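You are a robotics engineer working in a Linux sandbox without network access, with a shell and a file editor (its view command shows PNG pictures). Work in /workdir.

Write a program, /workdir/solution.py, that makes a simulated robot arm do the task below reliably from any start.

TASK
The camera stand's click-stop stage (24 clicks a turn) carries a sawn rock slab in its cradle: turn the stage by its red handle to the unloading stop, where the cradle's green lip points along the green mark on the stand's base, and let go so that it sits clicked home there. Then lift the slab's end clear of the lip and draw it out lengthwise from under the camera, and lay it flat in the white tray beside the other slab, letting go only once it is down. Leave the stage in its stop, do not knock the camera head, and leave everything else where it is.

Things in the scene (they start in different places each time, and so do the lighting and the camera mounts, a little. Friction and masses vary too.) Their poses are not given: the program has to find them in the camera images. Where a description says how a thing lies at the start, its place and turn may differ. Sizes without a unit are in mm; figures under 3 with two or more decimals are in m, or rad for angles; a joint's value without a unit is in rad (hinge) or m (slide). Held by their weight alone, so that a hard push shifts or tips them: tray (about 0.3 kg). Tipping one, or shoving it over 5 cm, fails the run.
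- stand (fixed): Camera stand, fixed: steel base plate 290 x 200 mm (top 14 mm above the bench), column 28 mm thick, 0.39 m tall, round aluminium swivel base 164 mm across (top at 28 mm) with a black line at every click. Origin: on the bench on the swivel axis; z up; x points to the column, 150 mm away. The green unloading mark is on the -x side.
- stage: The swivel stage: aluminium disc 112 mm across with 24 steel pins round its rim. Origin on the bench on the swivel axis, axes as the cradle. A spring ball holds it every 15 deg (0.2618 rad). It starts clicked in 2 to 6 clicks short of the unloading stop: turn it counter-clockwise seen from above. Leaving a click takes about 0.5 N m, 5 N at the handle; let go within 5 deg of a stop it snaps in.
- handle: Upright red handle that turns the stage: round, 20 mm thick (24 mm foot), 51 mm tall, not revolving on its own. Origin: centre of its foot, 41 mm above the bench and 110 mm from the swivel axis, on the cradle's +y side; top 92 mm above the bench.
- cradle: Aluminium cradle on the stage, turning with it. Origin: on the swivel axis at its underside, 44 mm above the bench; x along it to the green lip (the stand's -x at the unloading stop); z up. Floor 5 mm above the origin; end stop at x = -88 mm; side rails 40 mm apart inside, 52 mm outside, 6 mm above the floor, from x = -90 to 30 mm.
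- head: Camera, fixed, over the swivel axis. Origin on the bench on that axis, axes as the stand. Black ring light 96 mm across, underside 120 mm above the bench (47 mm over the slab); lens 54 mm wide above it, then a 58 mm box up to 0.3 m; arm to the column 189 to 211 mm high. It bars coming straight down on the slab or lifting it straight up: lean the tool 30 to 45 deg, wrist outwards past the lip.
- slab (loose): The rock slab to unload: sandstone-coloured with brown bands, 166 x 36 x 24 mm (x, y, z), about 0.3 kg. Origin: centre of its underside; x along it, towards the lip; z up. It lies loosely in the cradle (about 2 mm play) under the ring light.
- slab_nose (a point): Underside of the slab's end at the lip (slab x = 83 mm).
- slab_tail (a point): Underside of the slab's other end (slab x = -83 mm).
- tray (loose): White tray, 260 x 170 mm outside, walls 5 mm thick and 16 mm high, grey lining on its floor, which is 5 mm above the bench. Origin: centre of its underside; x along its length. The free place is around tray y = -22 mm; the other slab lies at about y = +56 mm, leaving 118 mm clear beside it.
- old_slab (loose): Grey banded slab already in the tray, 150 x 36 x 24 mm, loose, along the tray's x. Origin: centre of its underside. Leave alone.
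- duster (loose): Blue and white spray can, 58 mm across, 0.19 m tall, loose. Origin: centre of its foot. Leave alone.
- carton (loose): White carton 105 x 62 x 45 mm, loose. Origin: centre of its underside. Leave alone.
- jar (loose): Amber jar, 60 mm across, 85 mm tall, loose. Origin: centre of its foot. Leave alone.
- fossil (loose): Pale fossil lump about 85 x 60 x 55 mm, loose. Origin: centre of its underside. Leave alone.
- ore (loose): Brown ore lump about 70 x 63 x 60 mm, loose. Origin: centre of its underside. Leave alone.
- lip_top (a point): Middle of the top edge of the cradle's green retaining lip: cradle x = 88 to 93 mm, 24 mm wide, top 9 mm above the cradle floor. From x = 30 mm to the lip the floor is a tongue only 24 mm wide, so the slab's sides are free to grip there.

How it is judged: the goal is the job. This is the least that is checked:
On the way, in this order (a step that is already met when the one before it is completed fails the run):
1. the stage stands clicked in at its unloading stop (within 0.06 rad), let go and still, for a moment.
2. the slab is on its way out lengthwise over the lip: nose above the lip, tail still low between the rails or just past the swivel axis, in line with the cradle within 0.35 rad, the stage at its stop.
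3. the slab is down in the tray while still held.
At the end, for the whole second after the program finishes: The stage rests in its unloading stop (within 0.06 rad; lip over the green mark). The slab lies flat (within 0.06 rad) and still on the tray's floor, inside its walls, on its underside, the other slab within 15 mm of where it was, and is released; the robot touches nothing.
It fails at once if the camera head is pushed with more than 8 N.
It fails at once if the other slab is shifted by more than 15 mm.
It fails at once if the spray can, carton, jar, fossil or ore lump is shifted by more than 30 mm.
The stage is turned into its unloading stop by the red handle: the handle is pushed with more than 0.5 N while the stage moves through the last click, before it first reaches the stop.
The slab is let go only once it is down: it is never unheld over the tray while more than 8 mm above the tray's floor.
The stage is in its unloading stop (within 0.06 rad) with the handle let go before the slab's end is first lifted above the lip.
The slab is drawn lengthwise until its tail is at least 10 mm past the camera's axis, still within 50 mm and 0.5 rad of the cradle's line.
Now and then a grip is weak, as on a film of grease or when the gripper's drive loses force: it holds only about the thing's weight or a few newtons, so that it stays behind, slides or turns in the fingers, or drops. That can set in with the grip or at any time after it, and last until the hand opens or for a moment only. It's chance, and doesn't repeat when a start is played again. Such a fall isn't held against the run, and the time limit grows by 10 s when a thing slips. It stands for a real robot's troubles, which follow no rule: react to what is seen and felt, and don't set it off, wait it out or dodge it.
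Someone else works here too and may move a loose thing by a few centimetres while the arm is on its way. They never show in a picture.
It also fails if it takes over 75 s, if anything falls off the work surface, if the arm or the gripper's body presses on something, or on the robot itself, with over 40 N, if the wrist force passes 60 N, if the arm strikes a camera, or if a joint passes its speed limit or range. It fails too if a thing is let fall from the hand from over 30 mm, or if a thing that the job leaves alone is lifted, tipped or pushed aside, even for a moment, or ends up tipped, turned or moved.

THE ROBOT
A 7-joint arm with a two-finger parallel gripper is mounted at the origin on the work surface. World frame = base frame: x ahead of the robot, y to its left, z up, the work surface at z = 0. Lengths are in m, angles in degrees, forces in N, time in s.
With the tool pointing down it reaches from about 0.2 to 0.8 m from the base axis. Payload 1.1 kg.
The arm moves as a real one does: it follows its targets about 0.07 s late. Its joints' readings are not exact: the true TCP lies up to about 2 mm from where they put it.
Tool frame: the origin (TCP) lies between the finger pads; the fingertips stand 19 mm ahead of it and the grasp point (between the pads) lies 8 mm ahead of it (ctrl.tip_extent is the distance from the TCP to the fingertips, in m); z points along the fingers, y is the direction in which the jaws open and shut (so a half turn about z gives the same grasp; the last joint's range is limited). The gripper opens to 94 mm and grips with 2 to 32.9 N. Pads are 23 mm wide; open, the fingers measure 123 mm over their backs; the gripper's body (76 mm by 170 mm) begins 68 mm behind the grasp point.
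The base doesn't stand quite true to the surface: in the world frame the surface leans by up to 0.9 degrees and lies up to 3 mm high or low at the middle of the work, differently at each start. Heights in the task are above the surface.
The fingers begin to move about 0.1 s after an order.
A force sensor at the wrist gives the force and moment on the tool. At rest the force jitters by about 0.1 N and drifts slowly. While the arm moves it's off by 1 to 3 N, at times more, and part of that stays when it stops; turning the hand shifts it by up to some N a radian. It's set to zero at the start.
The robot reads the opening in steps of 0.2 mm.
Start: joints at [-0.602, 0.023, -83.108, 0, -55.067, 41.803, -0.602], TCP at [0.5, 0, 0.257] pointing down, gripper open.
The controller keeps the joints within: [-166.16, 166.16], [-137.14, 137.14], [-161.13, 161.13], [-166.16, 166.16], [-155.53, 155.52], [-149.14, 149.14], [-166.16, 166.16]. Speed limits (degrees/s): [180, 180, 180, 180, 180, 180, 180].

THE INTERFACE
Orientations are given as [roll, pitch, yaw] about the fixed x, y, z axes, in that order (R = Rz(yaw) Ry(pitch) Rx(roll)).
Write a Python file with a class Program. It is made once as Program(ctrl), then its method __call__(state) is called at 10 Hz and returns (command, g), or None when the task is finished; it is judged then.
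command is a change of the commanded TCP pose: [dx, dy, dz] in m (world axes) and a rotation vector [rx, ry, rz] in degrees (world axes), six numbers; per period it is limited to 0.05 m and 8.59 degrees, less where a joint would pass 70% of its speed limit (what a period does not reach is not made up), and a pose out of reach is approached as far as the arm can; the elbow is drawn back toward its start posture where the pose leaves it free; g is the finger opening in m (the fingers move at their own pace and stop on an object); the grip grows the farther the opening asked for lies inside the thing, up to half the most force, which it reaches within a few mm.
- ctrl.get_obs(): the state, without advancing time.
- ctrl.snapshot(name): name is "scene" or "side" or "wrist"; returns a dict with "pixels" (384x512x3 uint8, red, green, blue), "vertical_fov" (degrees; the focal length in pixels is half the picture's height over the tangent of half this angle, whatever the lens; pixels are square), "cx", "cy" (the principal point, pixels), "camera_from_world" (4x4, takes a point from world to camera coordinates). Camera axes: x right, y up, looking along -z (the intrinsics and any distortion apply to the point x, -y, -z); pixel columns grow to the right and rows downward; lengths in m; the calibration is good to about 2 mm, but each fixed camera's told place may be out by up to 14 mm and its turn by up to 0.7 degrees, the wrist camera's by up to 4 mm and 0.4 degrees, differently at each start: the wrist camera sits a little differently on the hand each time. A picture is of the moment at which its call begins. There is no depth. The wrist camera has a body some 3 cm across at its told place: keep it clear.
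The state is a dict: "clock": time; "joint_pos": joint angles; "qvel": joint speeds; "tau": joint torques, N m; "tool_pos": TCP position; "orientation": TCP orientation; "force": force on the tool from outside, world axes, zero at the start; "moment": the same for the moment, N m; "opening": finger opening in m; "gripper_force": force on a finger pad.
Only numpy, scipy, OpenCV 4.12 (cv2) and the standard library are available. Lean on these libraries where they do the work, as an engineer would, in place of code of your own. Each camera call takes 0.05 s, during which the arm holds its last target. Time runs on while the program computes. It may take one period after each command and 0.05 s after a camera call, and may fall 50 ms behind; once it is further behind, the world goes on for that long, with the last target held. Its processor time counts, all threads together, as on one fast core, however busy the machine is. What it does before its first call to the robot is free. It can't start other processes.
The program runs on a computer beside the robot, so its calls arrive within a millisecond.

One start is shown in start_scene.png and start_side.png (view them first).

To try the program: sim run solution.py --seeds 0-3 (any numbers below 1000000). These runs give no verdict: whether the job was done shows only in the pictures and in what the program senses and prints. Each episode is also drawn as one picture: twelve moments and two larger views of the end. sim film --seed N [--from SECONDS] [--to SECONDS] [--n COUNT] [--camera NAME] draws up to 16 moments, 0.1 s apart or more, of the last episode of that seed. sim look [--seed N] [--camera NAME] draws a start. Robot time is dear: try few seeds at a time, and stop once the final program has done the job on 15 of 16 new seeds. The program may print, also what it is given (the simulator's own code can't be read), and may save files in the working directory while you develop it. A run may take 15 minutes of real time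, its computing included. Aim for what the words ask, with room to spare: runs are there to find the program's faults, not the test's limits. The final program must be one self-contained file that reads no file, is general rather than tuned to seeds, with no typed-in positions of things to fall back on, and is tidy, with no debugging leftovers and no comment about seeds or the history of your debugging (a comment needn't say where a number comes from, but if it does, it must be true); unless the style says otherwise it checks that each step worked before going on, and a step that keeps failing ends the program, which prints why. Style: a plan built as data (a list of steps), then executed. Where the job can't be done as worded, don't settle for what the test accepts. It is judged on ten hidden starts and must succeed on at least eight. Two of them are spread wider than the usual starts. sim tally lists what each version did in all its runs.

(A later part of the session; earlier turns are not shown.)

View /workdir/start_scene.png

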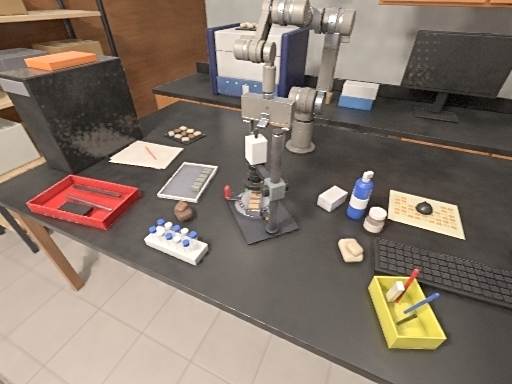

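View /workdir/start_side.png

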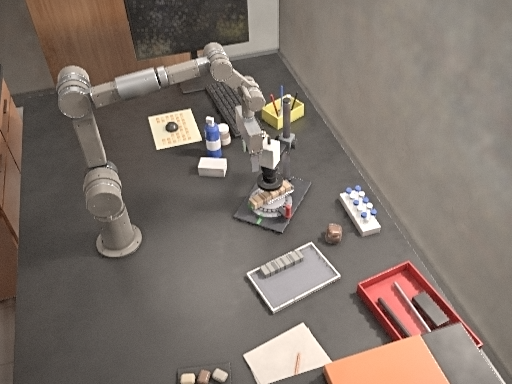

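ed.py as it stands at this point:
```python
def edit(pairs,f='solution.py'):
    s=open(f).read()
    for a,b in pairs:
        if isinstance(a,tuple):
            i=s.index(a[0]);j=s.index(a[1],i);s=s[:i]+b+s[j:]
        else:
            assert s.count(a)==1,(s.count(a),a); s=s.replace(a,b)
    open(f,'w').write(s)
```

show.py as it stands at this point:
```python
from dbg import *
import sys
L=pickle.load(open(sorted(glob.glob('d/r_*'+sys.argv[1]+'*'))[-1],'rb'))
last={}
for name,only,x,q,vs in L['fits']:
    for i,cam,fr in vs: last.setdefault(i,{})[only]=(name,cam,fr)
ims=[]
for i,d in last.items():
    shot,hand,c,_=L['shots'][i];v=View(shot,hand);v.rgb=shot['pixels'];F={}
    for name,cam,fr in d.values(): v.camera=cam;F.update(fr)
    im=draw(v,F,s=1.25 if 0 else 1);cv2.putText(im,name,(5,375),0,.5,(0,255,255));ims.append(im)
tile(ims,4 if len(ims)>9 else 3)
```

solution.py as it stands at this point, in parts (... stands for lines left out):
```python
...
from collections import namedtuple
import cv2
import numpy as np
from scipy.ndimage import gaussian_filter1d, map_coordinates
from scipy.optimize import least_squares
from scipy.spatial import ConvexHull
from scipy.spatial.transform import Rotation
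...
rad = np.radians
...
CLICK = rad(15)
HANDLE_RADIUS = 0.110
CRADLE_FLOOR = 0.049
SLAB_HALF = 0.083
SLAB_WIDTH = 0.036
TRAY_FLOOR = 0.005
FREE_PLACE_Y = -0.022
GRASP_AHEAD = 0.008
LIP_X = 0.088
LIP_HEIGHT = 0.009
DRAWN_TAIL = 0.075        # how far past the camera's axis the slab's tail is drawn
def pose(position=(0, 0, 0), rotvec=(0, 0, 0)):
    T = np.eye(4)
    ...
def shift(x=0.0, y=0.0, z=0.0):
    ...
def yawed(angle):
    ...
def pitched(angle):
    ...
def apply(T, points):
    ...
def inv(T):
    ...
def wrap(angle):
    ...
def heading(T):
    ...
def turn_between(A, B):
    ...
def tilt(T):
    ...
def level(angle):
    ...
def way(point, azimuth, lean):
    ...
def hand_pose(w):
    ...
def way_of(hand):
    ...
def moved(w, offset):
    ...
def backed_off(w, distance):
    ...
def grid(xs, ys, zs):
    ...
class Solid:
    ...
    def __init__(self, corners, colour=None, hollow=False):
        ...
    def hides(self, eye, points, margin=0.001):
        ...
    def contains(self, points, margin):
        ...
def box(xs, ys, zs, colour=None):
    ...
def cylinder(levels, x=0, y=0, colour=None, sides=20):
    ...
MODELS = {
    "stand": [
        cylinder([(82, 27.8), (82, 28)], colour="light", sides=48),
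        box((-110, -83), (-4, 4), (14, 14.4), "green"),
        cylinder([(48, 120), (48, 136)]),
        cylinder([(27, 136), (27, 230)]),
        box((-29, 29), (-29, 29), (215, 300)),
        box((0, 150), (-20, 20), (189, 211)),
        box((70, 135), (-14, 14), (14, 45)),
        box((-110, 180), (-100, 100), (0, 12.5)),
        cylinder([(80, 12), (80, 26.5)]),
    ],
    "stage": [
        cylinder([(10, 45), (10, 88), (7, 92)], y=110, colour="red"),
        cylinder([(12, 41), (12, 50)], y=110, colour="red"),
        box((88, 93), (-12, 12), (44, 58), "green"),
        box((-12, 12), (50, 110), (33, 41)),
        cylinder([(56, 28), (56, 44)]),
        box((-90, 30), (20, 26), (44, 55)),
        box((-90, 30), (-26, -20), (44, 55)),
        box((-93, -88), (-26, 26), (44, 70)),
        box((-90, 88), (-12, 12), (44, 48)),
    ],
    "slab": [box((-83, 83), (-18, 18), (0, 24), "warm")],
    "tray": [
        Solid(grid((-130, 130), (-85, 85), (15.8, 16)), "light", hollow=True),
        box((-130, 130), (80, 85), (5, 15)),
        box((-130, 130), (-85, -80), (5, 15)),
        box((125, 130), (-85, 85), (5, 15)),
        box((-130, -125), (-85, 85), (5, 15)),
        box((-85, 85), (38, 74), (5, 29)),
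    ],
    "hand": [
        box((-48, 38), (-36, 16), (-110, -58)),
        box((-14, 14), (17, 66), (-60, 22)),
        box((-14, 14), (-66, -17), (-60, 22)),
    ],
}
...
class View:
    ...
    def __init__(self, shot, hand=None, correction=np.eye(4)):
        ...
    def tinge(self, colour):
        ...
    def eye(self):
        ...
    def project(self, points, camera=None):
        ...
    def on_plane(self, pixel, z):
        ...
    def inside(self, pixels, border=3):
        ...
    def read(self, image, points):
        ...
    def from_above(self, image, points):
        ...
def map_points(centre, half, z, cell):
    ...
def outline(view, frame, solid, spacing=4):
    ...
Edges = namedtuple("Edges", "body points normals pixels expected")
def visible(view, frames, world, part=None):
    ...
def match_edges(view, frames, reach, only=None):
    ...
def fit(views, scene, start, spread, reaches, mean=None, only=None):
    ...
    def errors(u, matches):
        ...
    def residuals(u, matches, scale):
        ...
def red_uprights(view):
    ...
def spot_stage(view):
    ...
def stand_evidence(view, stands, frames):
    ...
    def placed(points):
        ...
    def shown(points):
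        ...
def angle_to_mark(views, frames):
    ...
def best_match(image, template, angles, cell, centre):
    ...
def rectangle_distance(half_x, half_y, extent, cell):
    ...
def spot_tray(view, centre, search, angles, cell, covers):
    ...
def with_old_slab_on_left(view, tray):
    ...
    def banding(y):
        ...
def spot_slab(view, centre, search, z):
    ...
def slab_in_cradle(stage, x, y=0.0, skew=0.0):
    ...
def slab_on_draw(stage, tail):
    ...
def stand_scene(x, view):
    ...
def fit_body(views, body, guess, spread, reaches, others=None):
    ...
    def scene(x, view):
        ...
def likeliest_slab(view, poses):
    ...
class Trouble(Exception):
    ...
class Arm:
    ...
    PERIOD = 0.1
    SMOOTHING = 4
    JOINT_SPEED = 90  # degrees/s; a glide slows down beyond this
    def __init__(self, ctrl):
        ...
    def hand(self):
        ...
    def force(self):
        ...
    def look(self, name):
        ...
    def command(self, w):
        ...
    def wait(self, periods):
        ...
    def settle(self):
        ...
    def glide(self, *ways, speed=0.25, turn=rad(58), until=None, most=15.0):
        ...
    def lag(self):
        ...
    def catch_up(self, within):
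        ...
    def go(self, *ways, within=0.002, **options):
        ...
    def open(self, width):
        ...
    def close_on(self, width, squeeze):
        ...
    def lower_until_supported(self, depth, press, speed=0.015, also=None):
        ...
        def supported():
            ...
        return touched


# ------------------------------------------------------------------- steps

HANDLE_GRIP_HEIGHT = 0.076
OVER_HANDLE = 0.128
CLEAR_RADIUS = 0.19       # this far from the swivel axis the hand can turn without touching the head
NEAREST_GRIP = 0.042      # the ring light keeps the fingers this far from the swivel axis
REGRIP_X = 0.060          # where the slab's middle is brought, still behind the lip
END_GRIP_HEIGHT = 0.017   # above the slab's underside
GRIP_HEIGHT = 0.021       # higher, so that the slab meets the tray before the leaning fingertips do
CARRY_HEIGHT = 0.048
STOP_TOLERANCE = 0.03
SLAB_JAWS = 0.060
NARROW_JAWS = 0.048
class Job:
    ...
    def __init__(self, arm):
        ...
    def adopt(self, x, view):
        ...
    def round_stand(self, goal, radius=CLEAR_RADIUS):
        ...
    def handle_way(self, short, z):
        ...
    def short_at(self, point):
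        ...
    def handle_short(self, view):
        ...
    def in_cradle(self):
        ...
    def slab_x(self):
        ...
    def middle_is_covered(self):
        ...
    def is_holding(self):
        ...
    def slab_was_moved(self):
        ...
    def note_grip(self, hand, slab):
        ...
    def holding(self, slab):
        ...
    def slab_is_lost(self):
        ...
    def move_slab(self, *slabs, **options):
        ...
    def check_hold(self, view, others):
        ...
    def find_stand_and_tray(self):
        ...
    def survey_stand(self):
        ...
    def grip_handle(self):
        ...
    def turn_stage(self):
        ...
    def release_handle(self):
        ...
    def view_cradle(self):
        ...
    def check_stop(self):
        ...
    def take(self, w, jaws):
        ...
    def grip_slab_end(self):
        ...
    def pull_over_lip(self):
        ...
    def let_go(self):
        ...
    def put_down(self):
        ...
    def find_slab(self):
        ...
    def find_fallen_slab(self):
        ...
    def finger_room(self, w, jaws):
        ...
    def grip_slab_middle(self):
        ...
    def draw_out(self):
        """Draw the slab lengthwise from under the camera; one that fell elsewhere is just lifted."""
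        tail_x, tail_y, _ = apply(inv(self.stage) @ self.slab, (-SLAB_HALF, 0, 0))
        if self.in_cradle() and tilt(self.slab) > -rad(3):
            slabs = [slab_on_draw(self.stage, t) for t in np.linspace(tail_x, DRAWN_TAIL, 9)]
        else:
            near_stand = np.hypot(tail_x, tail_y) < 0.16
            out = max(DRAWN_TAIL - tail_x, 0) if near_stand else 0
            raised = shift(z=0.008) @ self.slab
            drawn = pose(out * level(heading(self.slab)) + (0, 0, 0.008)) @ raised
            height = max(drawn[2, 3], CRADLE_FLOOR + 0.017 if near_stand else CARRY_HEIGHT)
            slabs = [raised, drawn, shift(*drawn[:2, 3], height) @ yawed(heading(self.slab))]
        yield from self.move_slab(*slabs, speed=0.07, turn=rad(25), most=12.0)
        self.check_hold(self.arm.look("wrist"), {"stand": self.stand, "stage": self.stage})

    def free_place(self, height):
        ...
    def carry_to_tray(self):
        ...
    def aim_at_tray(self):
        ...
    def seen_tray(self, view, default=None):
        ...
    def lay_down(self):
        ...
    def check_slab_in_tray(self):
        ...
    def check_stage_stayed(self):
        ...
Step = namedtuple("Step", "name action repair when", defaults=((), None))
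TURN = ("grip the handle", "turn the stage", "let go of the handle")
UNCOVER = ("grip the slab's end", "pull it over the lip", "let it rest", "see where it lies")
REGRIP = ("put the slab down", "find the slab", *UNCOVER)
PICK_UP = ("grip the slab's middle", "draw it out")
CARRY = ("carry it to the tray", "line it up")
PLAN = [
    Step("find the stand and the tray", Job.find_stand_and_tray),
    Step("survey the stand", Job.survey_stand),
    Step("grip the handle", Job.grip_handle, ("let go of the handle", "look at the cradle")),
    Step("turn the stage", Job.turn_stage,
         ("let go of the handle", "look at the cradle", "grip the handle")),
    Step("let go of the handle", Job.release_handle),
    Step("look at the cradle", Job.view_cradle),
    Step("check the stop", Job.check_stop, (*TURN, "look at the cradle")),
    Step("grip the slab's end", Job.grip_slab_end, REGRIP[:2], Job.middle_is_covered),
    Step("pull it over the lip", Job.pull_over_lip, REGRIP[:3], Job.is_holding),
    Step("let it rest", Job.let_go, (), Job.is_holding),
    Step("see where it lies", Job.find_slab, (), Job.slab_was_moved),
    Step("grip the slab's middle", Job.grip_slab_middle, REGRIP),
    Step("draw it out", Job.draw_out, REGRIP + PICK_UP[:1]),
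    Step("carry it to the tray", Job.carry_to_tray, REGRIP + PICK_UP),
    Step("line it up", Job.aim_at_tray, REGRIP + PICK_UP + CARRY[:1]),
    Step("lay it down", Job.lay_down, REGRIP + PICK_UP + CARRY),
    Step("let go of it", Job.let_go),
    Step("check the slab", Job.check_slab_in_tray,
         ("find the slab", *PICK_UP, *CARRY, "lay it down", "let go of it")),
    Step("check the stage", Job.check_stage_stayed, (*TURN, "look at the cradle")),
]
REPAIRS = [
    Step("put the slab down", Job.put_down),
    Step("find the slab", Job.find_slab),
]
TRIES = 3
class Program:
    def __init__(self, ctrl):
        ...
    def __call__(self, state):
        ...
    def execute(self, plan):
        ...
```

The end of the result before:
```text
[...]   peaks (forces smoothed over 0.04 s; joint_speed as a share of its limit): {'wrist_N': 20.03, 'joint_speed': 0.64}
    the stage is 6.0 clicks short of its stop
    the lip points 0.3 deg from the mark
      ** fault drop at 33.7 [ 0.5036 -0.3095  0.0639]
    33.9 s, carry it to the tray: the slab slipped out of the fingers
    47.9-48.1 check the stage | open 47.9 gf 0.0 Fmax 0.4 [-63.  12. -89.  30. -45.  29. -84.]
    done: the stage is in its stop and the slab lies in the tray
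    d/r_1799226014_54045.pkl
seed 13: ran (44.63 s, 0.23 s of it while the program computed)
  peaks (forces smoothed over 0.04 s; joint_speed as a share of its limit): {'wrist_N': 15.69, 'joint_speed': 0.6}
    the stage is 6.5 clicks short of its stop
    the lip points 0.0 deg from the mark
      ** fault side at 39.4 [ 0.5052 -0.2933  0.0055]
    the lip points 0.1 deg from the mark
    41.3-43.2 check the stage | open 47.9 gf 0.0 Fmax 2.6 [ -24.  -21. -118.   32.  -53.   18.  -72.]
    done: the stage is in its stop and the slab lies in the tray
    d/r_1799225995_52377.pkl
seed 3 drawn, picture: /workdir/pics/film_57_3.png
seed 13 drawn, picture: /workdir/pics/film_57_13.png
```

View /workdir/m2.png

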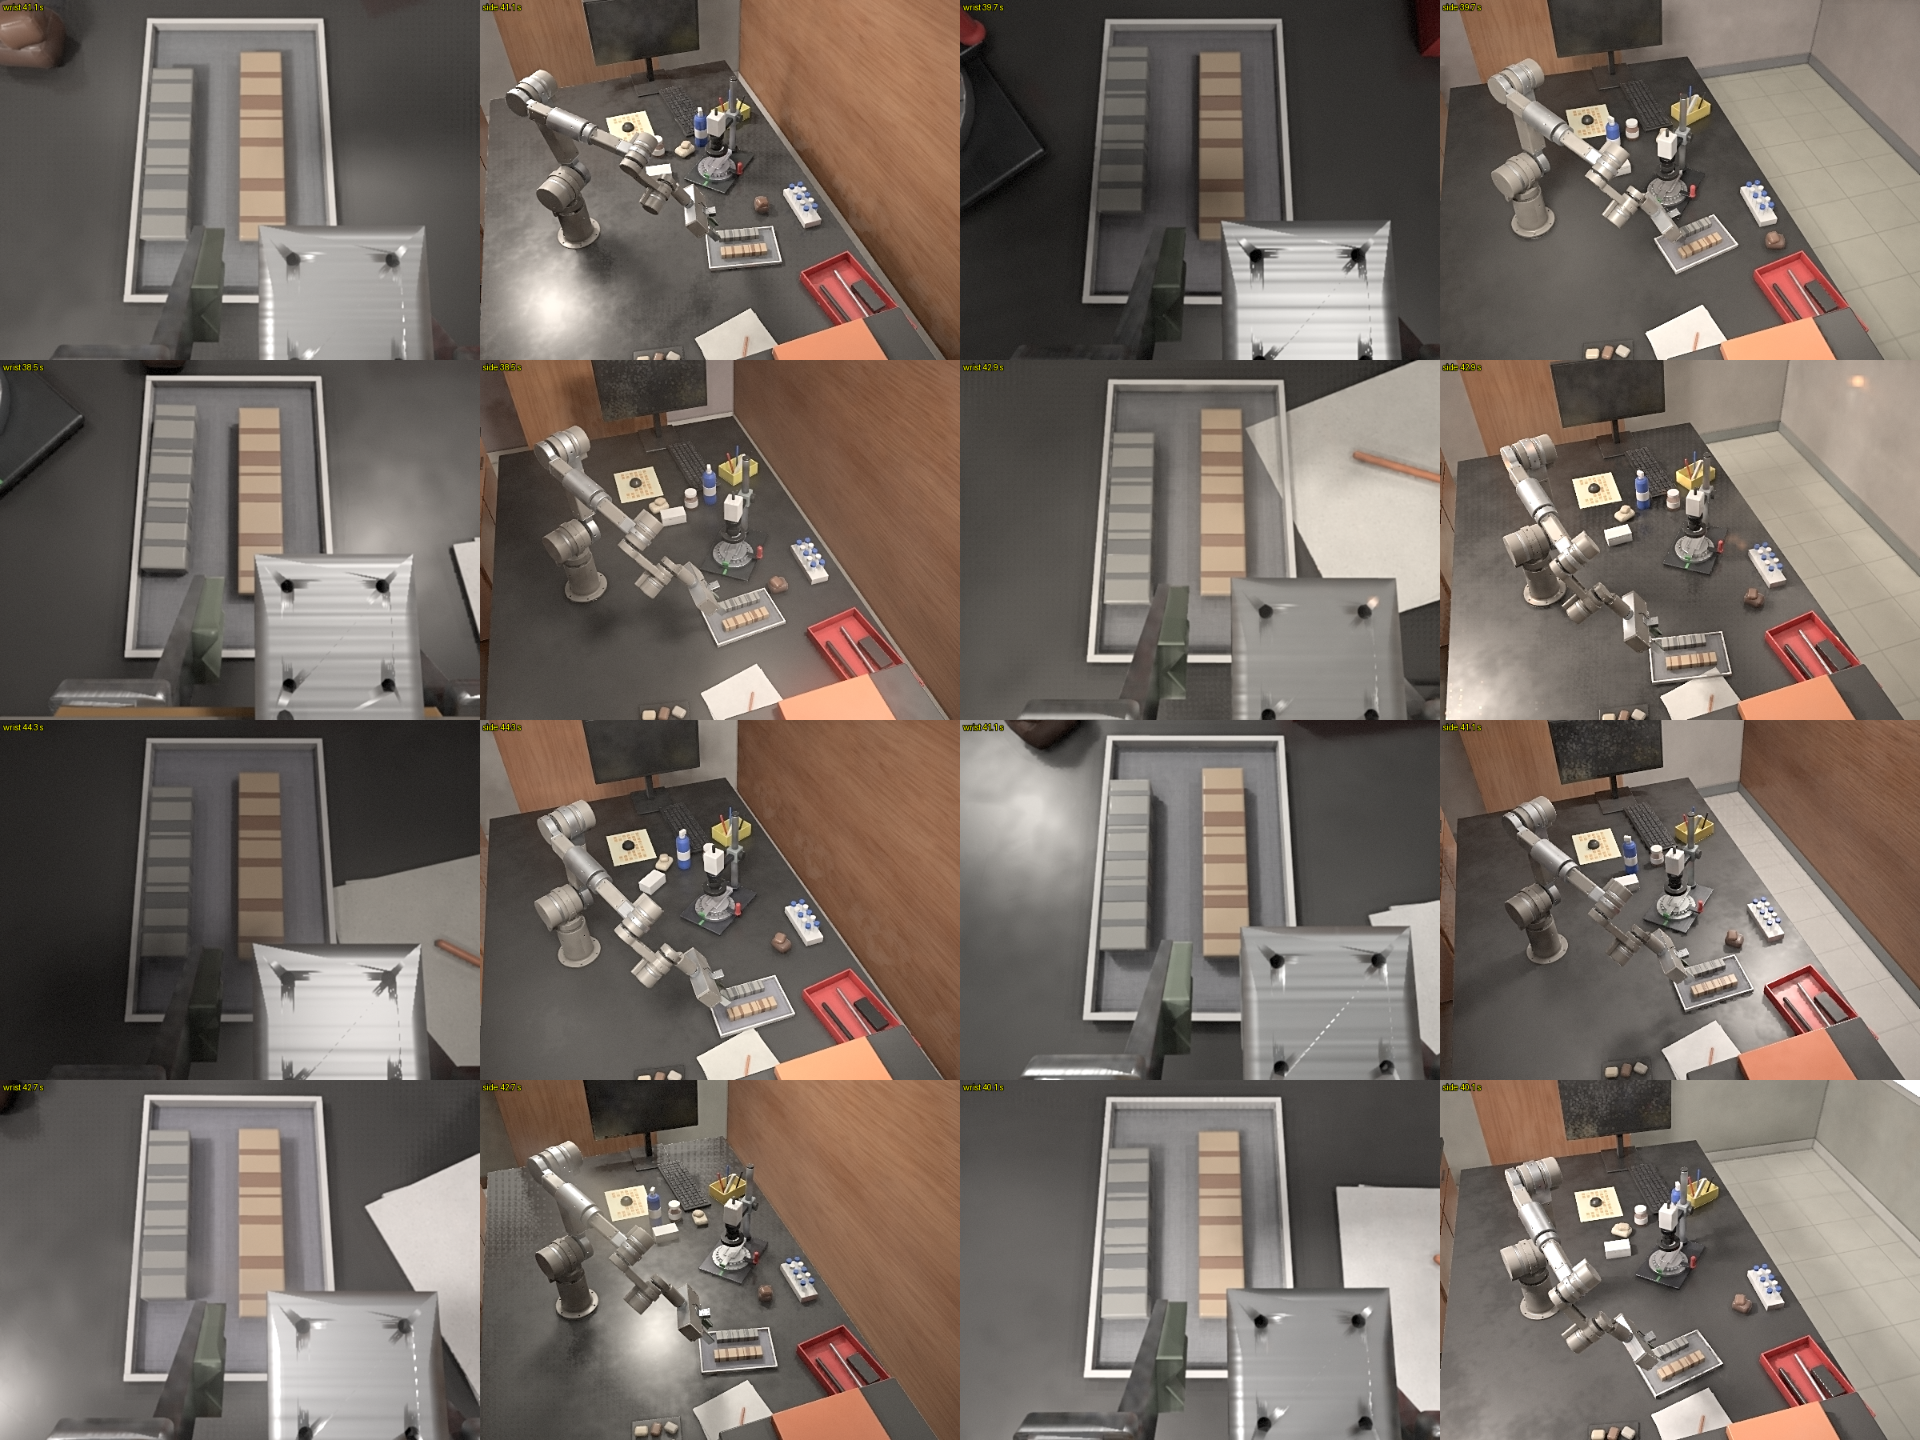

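```bash
cd /workdir; python3 - <<'E'
from ed import edit
edit([("# this far from the swivel axis the hand can turn without touching the head","# this far from the swivel axis the hand can turn clear of the head"),
("one that fell elsewhere is just lifted.","one that fell elsewhere is lifted.")])
E
python3 show.py 1799226014; sed -n 1,215p solution.py
```

View /workdir/m1.png

```text
"""Turn the camera stand's stage to its unloading stop and lay its slab in the tray.

The job is the list PLAN near the end of the file; Program executes it step by step.
The side camera gives rough poses; outline models fitted to wrist pictures give exact ones.
The ring light covers the slab's middle, so the slab is first pulled a little way over the lip by
its end and then gripped at its middle, where it hangs in balance.
Lengths are in m and angles in rad unless marked otherwise.
"""
from collections import namedtuple

import cv2
import numpy as np
from scipy.ndimage import gaussian_filter1d, map_coordinates
from scipy.optimize import least_squares
from scipy.spatial import ConvexHull
from scipy.spatial.transform import Rotation

cv2.setNumThreads(1)
rad = np.radians

# ---------------------------------------------------------------- geometry

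CLICK = rad(15)
HANDLE_RADIUS = 0.110
CRADLE_FLOOR = 0.049
SLAB_HALF = 0.083
SLAB_WIDTH = 0.036
TRAY_FLOOR = 0.005
FREE_PLACE_Y = -0.022
GRASP_AHEAD = 0.008
LIP_X = 0.088
LIP_HEIGHT = 0.009
DRAWN_TAIL = 0.075        # how far past the camera's axis the slab's tail is drawn


def pose(position=(0, 0, 0), rotvec=(0, 0, 0)):
    T = np.eye(4)
    T[:3, :3] = Rotation.from_rotvec(rotvec).as_matrix()
    T[:3, 3] = position
    return T


def shift(x=0.0, y=0.0, z=0.0):
    return pose((x, y, z))


def yawed(angle):
    return pose(rotvec=(0, 0, angle))


def pitched(angle):
    return pose(rotvec=(0, angle, 0))


def apply(T, points):
    return np.asarray(points) @ T[:3, :3].T + T[:3, 3]


def inv(T):
    return np.linalg.inv(T)


def wrap(angle):
    return (angle + np.pi) % (2 * np.pi) - np.pi


def heading(T):
    return np.arctan2(T[1, 0], T[0, 0])


def turn_between(A, B):
    """Rotation vector, in world axes, that takes A's orientation to B's."""
    return Rotation.from_matrix(B[:3, :3] @ A[:3, :3].T).as_rotvec()


def tilt(T):
    """How far the frame's x axis points above level."""
    return np.arcsin(T[2, 0])


def level(angle):
    return np.array([np.cos(angle), np.sin(angle), 0.0])


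def way(point, azimuth, lean):
    """A hand pose with level jaws, as five numbers: the grasp point, the side of the hand that
    the wrist camera is on, and how far the fingers lean from upright towards that side."""
    return np.r_[point, azimuth, lean]


def hand_pose(w):
    down = np.diag([-1.0, 1.0, -1.0, 1.0])
    return pose(w[:3]) @ yawed(w[3]) @ pitched(-w[4]) @ down @ shift(z=-GRASP_AHEAD)


def way_of(hand):
    azimuth = np.arctan2(-hand[0, 1], hand[1, 1])
    lean = np.arctan2(hand[:3, 2] @ level(azimuth), -hand[2, 2])
    return way(apply(hand, (0, 0, GRASP_AHEAD)), azimuth, lean)


def moved(w, offset):
    return w + np.r_[offset, 0, 0]


def backed_off(w, distance):
    return moved(w, -distance * hand_pose(w)[:3, 2])


def grid(xs, ys, zs):
    return np.stack(np.meshgrid(xs, ys, zs, indexing="ij"), -1).reshape(-1, 3).astype(float)


class Solid:
    """A convex part, sized in mm. `colour` names the channel in which its outline stands out;
    a part without one only hides others, and a hollow one is only an outline."""

    def __init__(self, corners, colour=None, hollow=False):
        self.corners = np.asarray(corners) / 1000
        self.colour, self.hollow = colour, hollow
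        self.planes = np.unique(ConvexHull(self.corners).equations.round(7), axis=0)

    def hides(self, eye, points, margin=0.001):
        """Which sight lines from `eye` to `points` pass through the part."""
        normals, offsets = self.planes[:, :3], self.planes[:, 3] - margin
        start = normals @ eye + offsets
        rate = (points - eye) @ normals.T
        t = -start / np.where(np.abs(rate) < 1e-12, 1e-12, rate)
        enter = np.where(rate < 0, t, 0).max(1)
        leave = np.where(rate >= 0, t, 1).min(1)
        return (enter < leave) & (enter < 0.99)

    def contains(self, points, margin):
        return np.all(points @ self.planes[:, :3].T + self.planes[:, 3] < margin, axis=1)


def box(xs, ys, zs, colour=None):
    return Solid(grid(xs, ys, zs), colour)


def cylinder(levels, x=0, y=0, colour=None, sides=20):
    """An upright round part from (radius, height) pairs."""
    a = np.arange(sides) * 2 * np.pi / sides
    rings = [np.c_[x + r * np.cos(a), y + r * np.sin(a), np.full(sides, z)] for r, z in levels]
    return Solid(np.vstack(rings), colour)


# The stand's frame has its origin on the bench, as has the stage's, whose x points to the lip.
MODELS = {
    "stand": [
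        cylinder([(82, 27.8), (82, 28)], colour="light", sides=48),
        box((-110, -83), (-4, 4), (14, 14.4), "green"),
        cylinder([(48, 120), (48, 136)]),
        cylinder([(27, 136), (27, 230)]),
        box((-29, 29), (-29, 29), (215, 300)),
        box((0, 150), (-20, 20), (189, 211)),
        box((70, 135), (-14, 14), (14, 45)),
        box((-110, 180), (-100, 100), (0, 12.5)),
        cylinder([(80, 12), (80, 26.5)]),
    ],
    "stage": [
        cylinder([(10, 45), (10, 88), (7, 92)], y=110, colour="red"),
        cylinder([(12, 41), (12, 50)], y=110, colour="red"),
        box((88, 93), (-12, 12), (44, 58), "green"),
        box((-12, 12), (50, 110), (33, 41)),
        cylinder([(56, 28), (56, 44)]),
        box((-90, 30), (20, 26), (44, 55)),
        box((-90, 30), (-26, -20), (44, 55)),
        box((-93, -88), (-26, 26), (44, 70)),
        box((-90, 88), (-12, 12), (44, 48)),
    ],
    "slab": [box((-83, 83), (-18, 18), (0, 24), "warm")],
    "tray": [
        Solid(grid((-130, 130), (-85, 85), (15.8, 16)), "light", hollow=True),
        box((-130, 130), (80, 85), (5, 15)),
        box((-130, 130), (-85, -80), (5, 15)),
        box((125, 130), (-85, 85), (5, 15)),
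        box((-130, -125), (-85, 85), (5, 15)),
        box((-85, 85), (38, 74), (5, 29)),
    ],
    "hand": [
        box((-48, 38), (-36, 16), (-110, -58)),
        box((-14, 14), (17, 66), (-60, 22)),
        box((-14, 14), (-66, -17), (-60, 22)),
    ],
}

# ------------------------------------------------------------------ vision


class View:
    """A picture with its calibration; `hand` is the TCP pose if the wrist camera took it."""

    def __init__(self, shot, hand=None, correction=np.eye(4)):
        self.hand = hand
        self.told = np.asarray(shot["camera_from_world"], float)
        self.camera = correction @ self.told
        rgb = shot["pixels"].astype(np.float32)
        self.height, self.width = rgb.shape[:2]
        self.focal = self.height / 2 / np.tan(rad(shot["vertical_fov"]) / 2)
        self.centre = np.array([shot["cx"], shot["cy"]])
        sample = rgb[::8, ::8].reshape(-1, 3) + 1
        tint = np.median(sample / sample.mean(1, keepdims=True), axis=0)
        r, g, b = cv2.split(rgb / tint)
        light = (r + g + b) / 3
        self.channels = {
            "light": light,
            "red": r - np.maximum(g, b),
            "green": g - np.maximum(r, b),
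            "warm": np.minimum(r - b, 0.3 * light) * ((r < 1.9 * g) & (g < 1.7 * b + 5)),
        }

    def tinge(self, colour):
        """How surely each pixel has the colour, from 0 to 1."""
        low, high = {"red": (0.1, 0.6), "green": (0.02, 0.12), "warm": (0.04, 0.14)}[colour]
```

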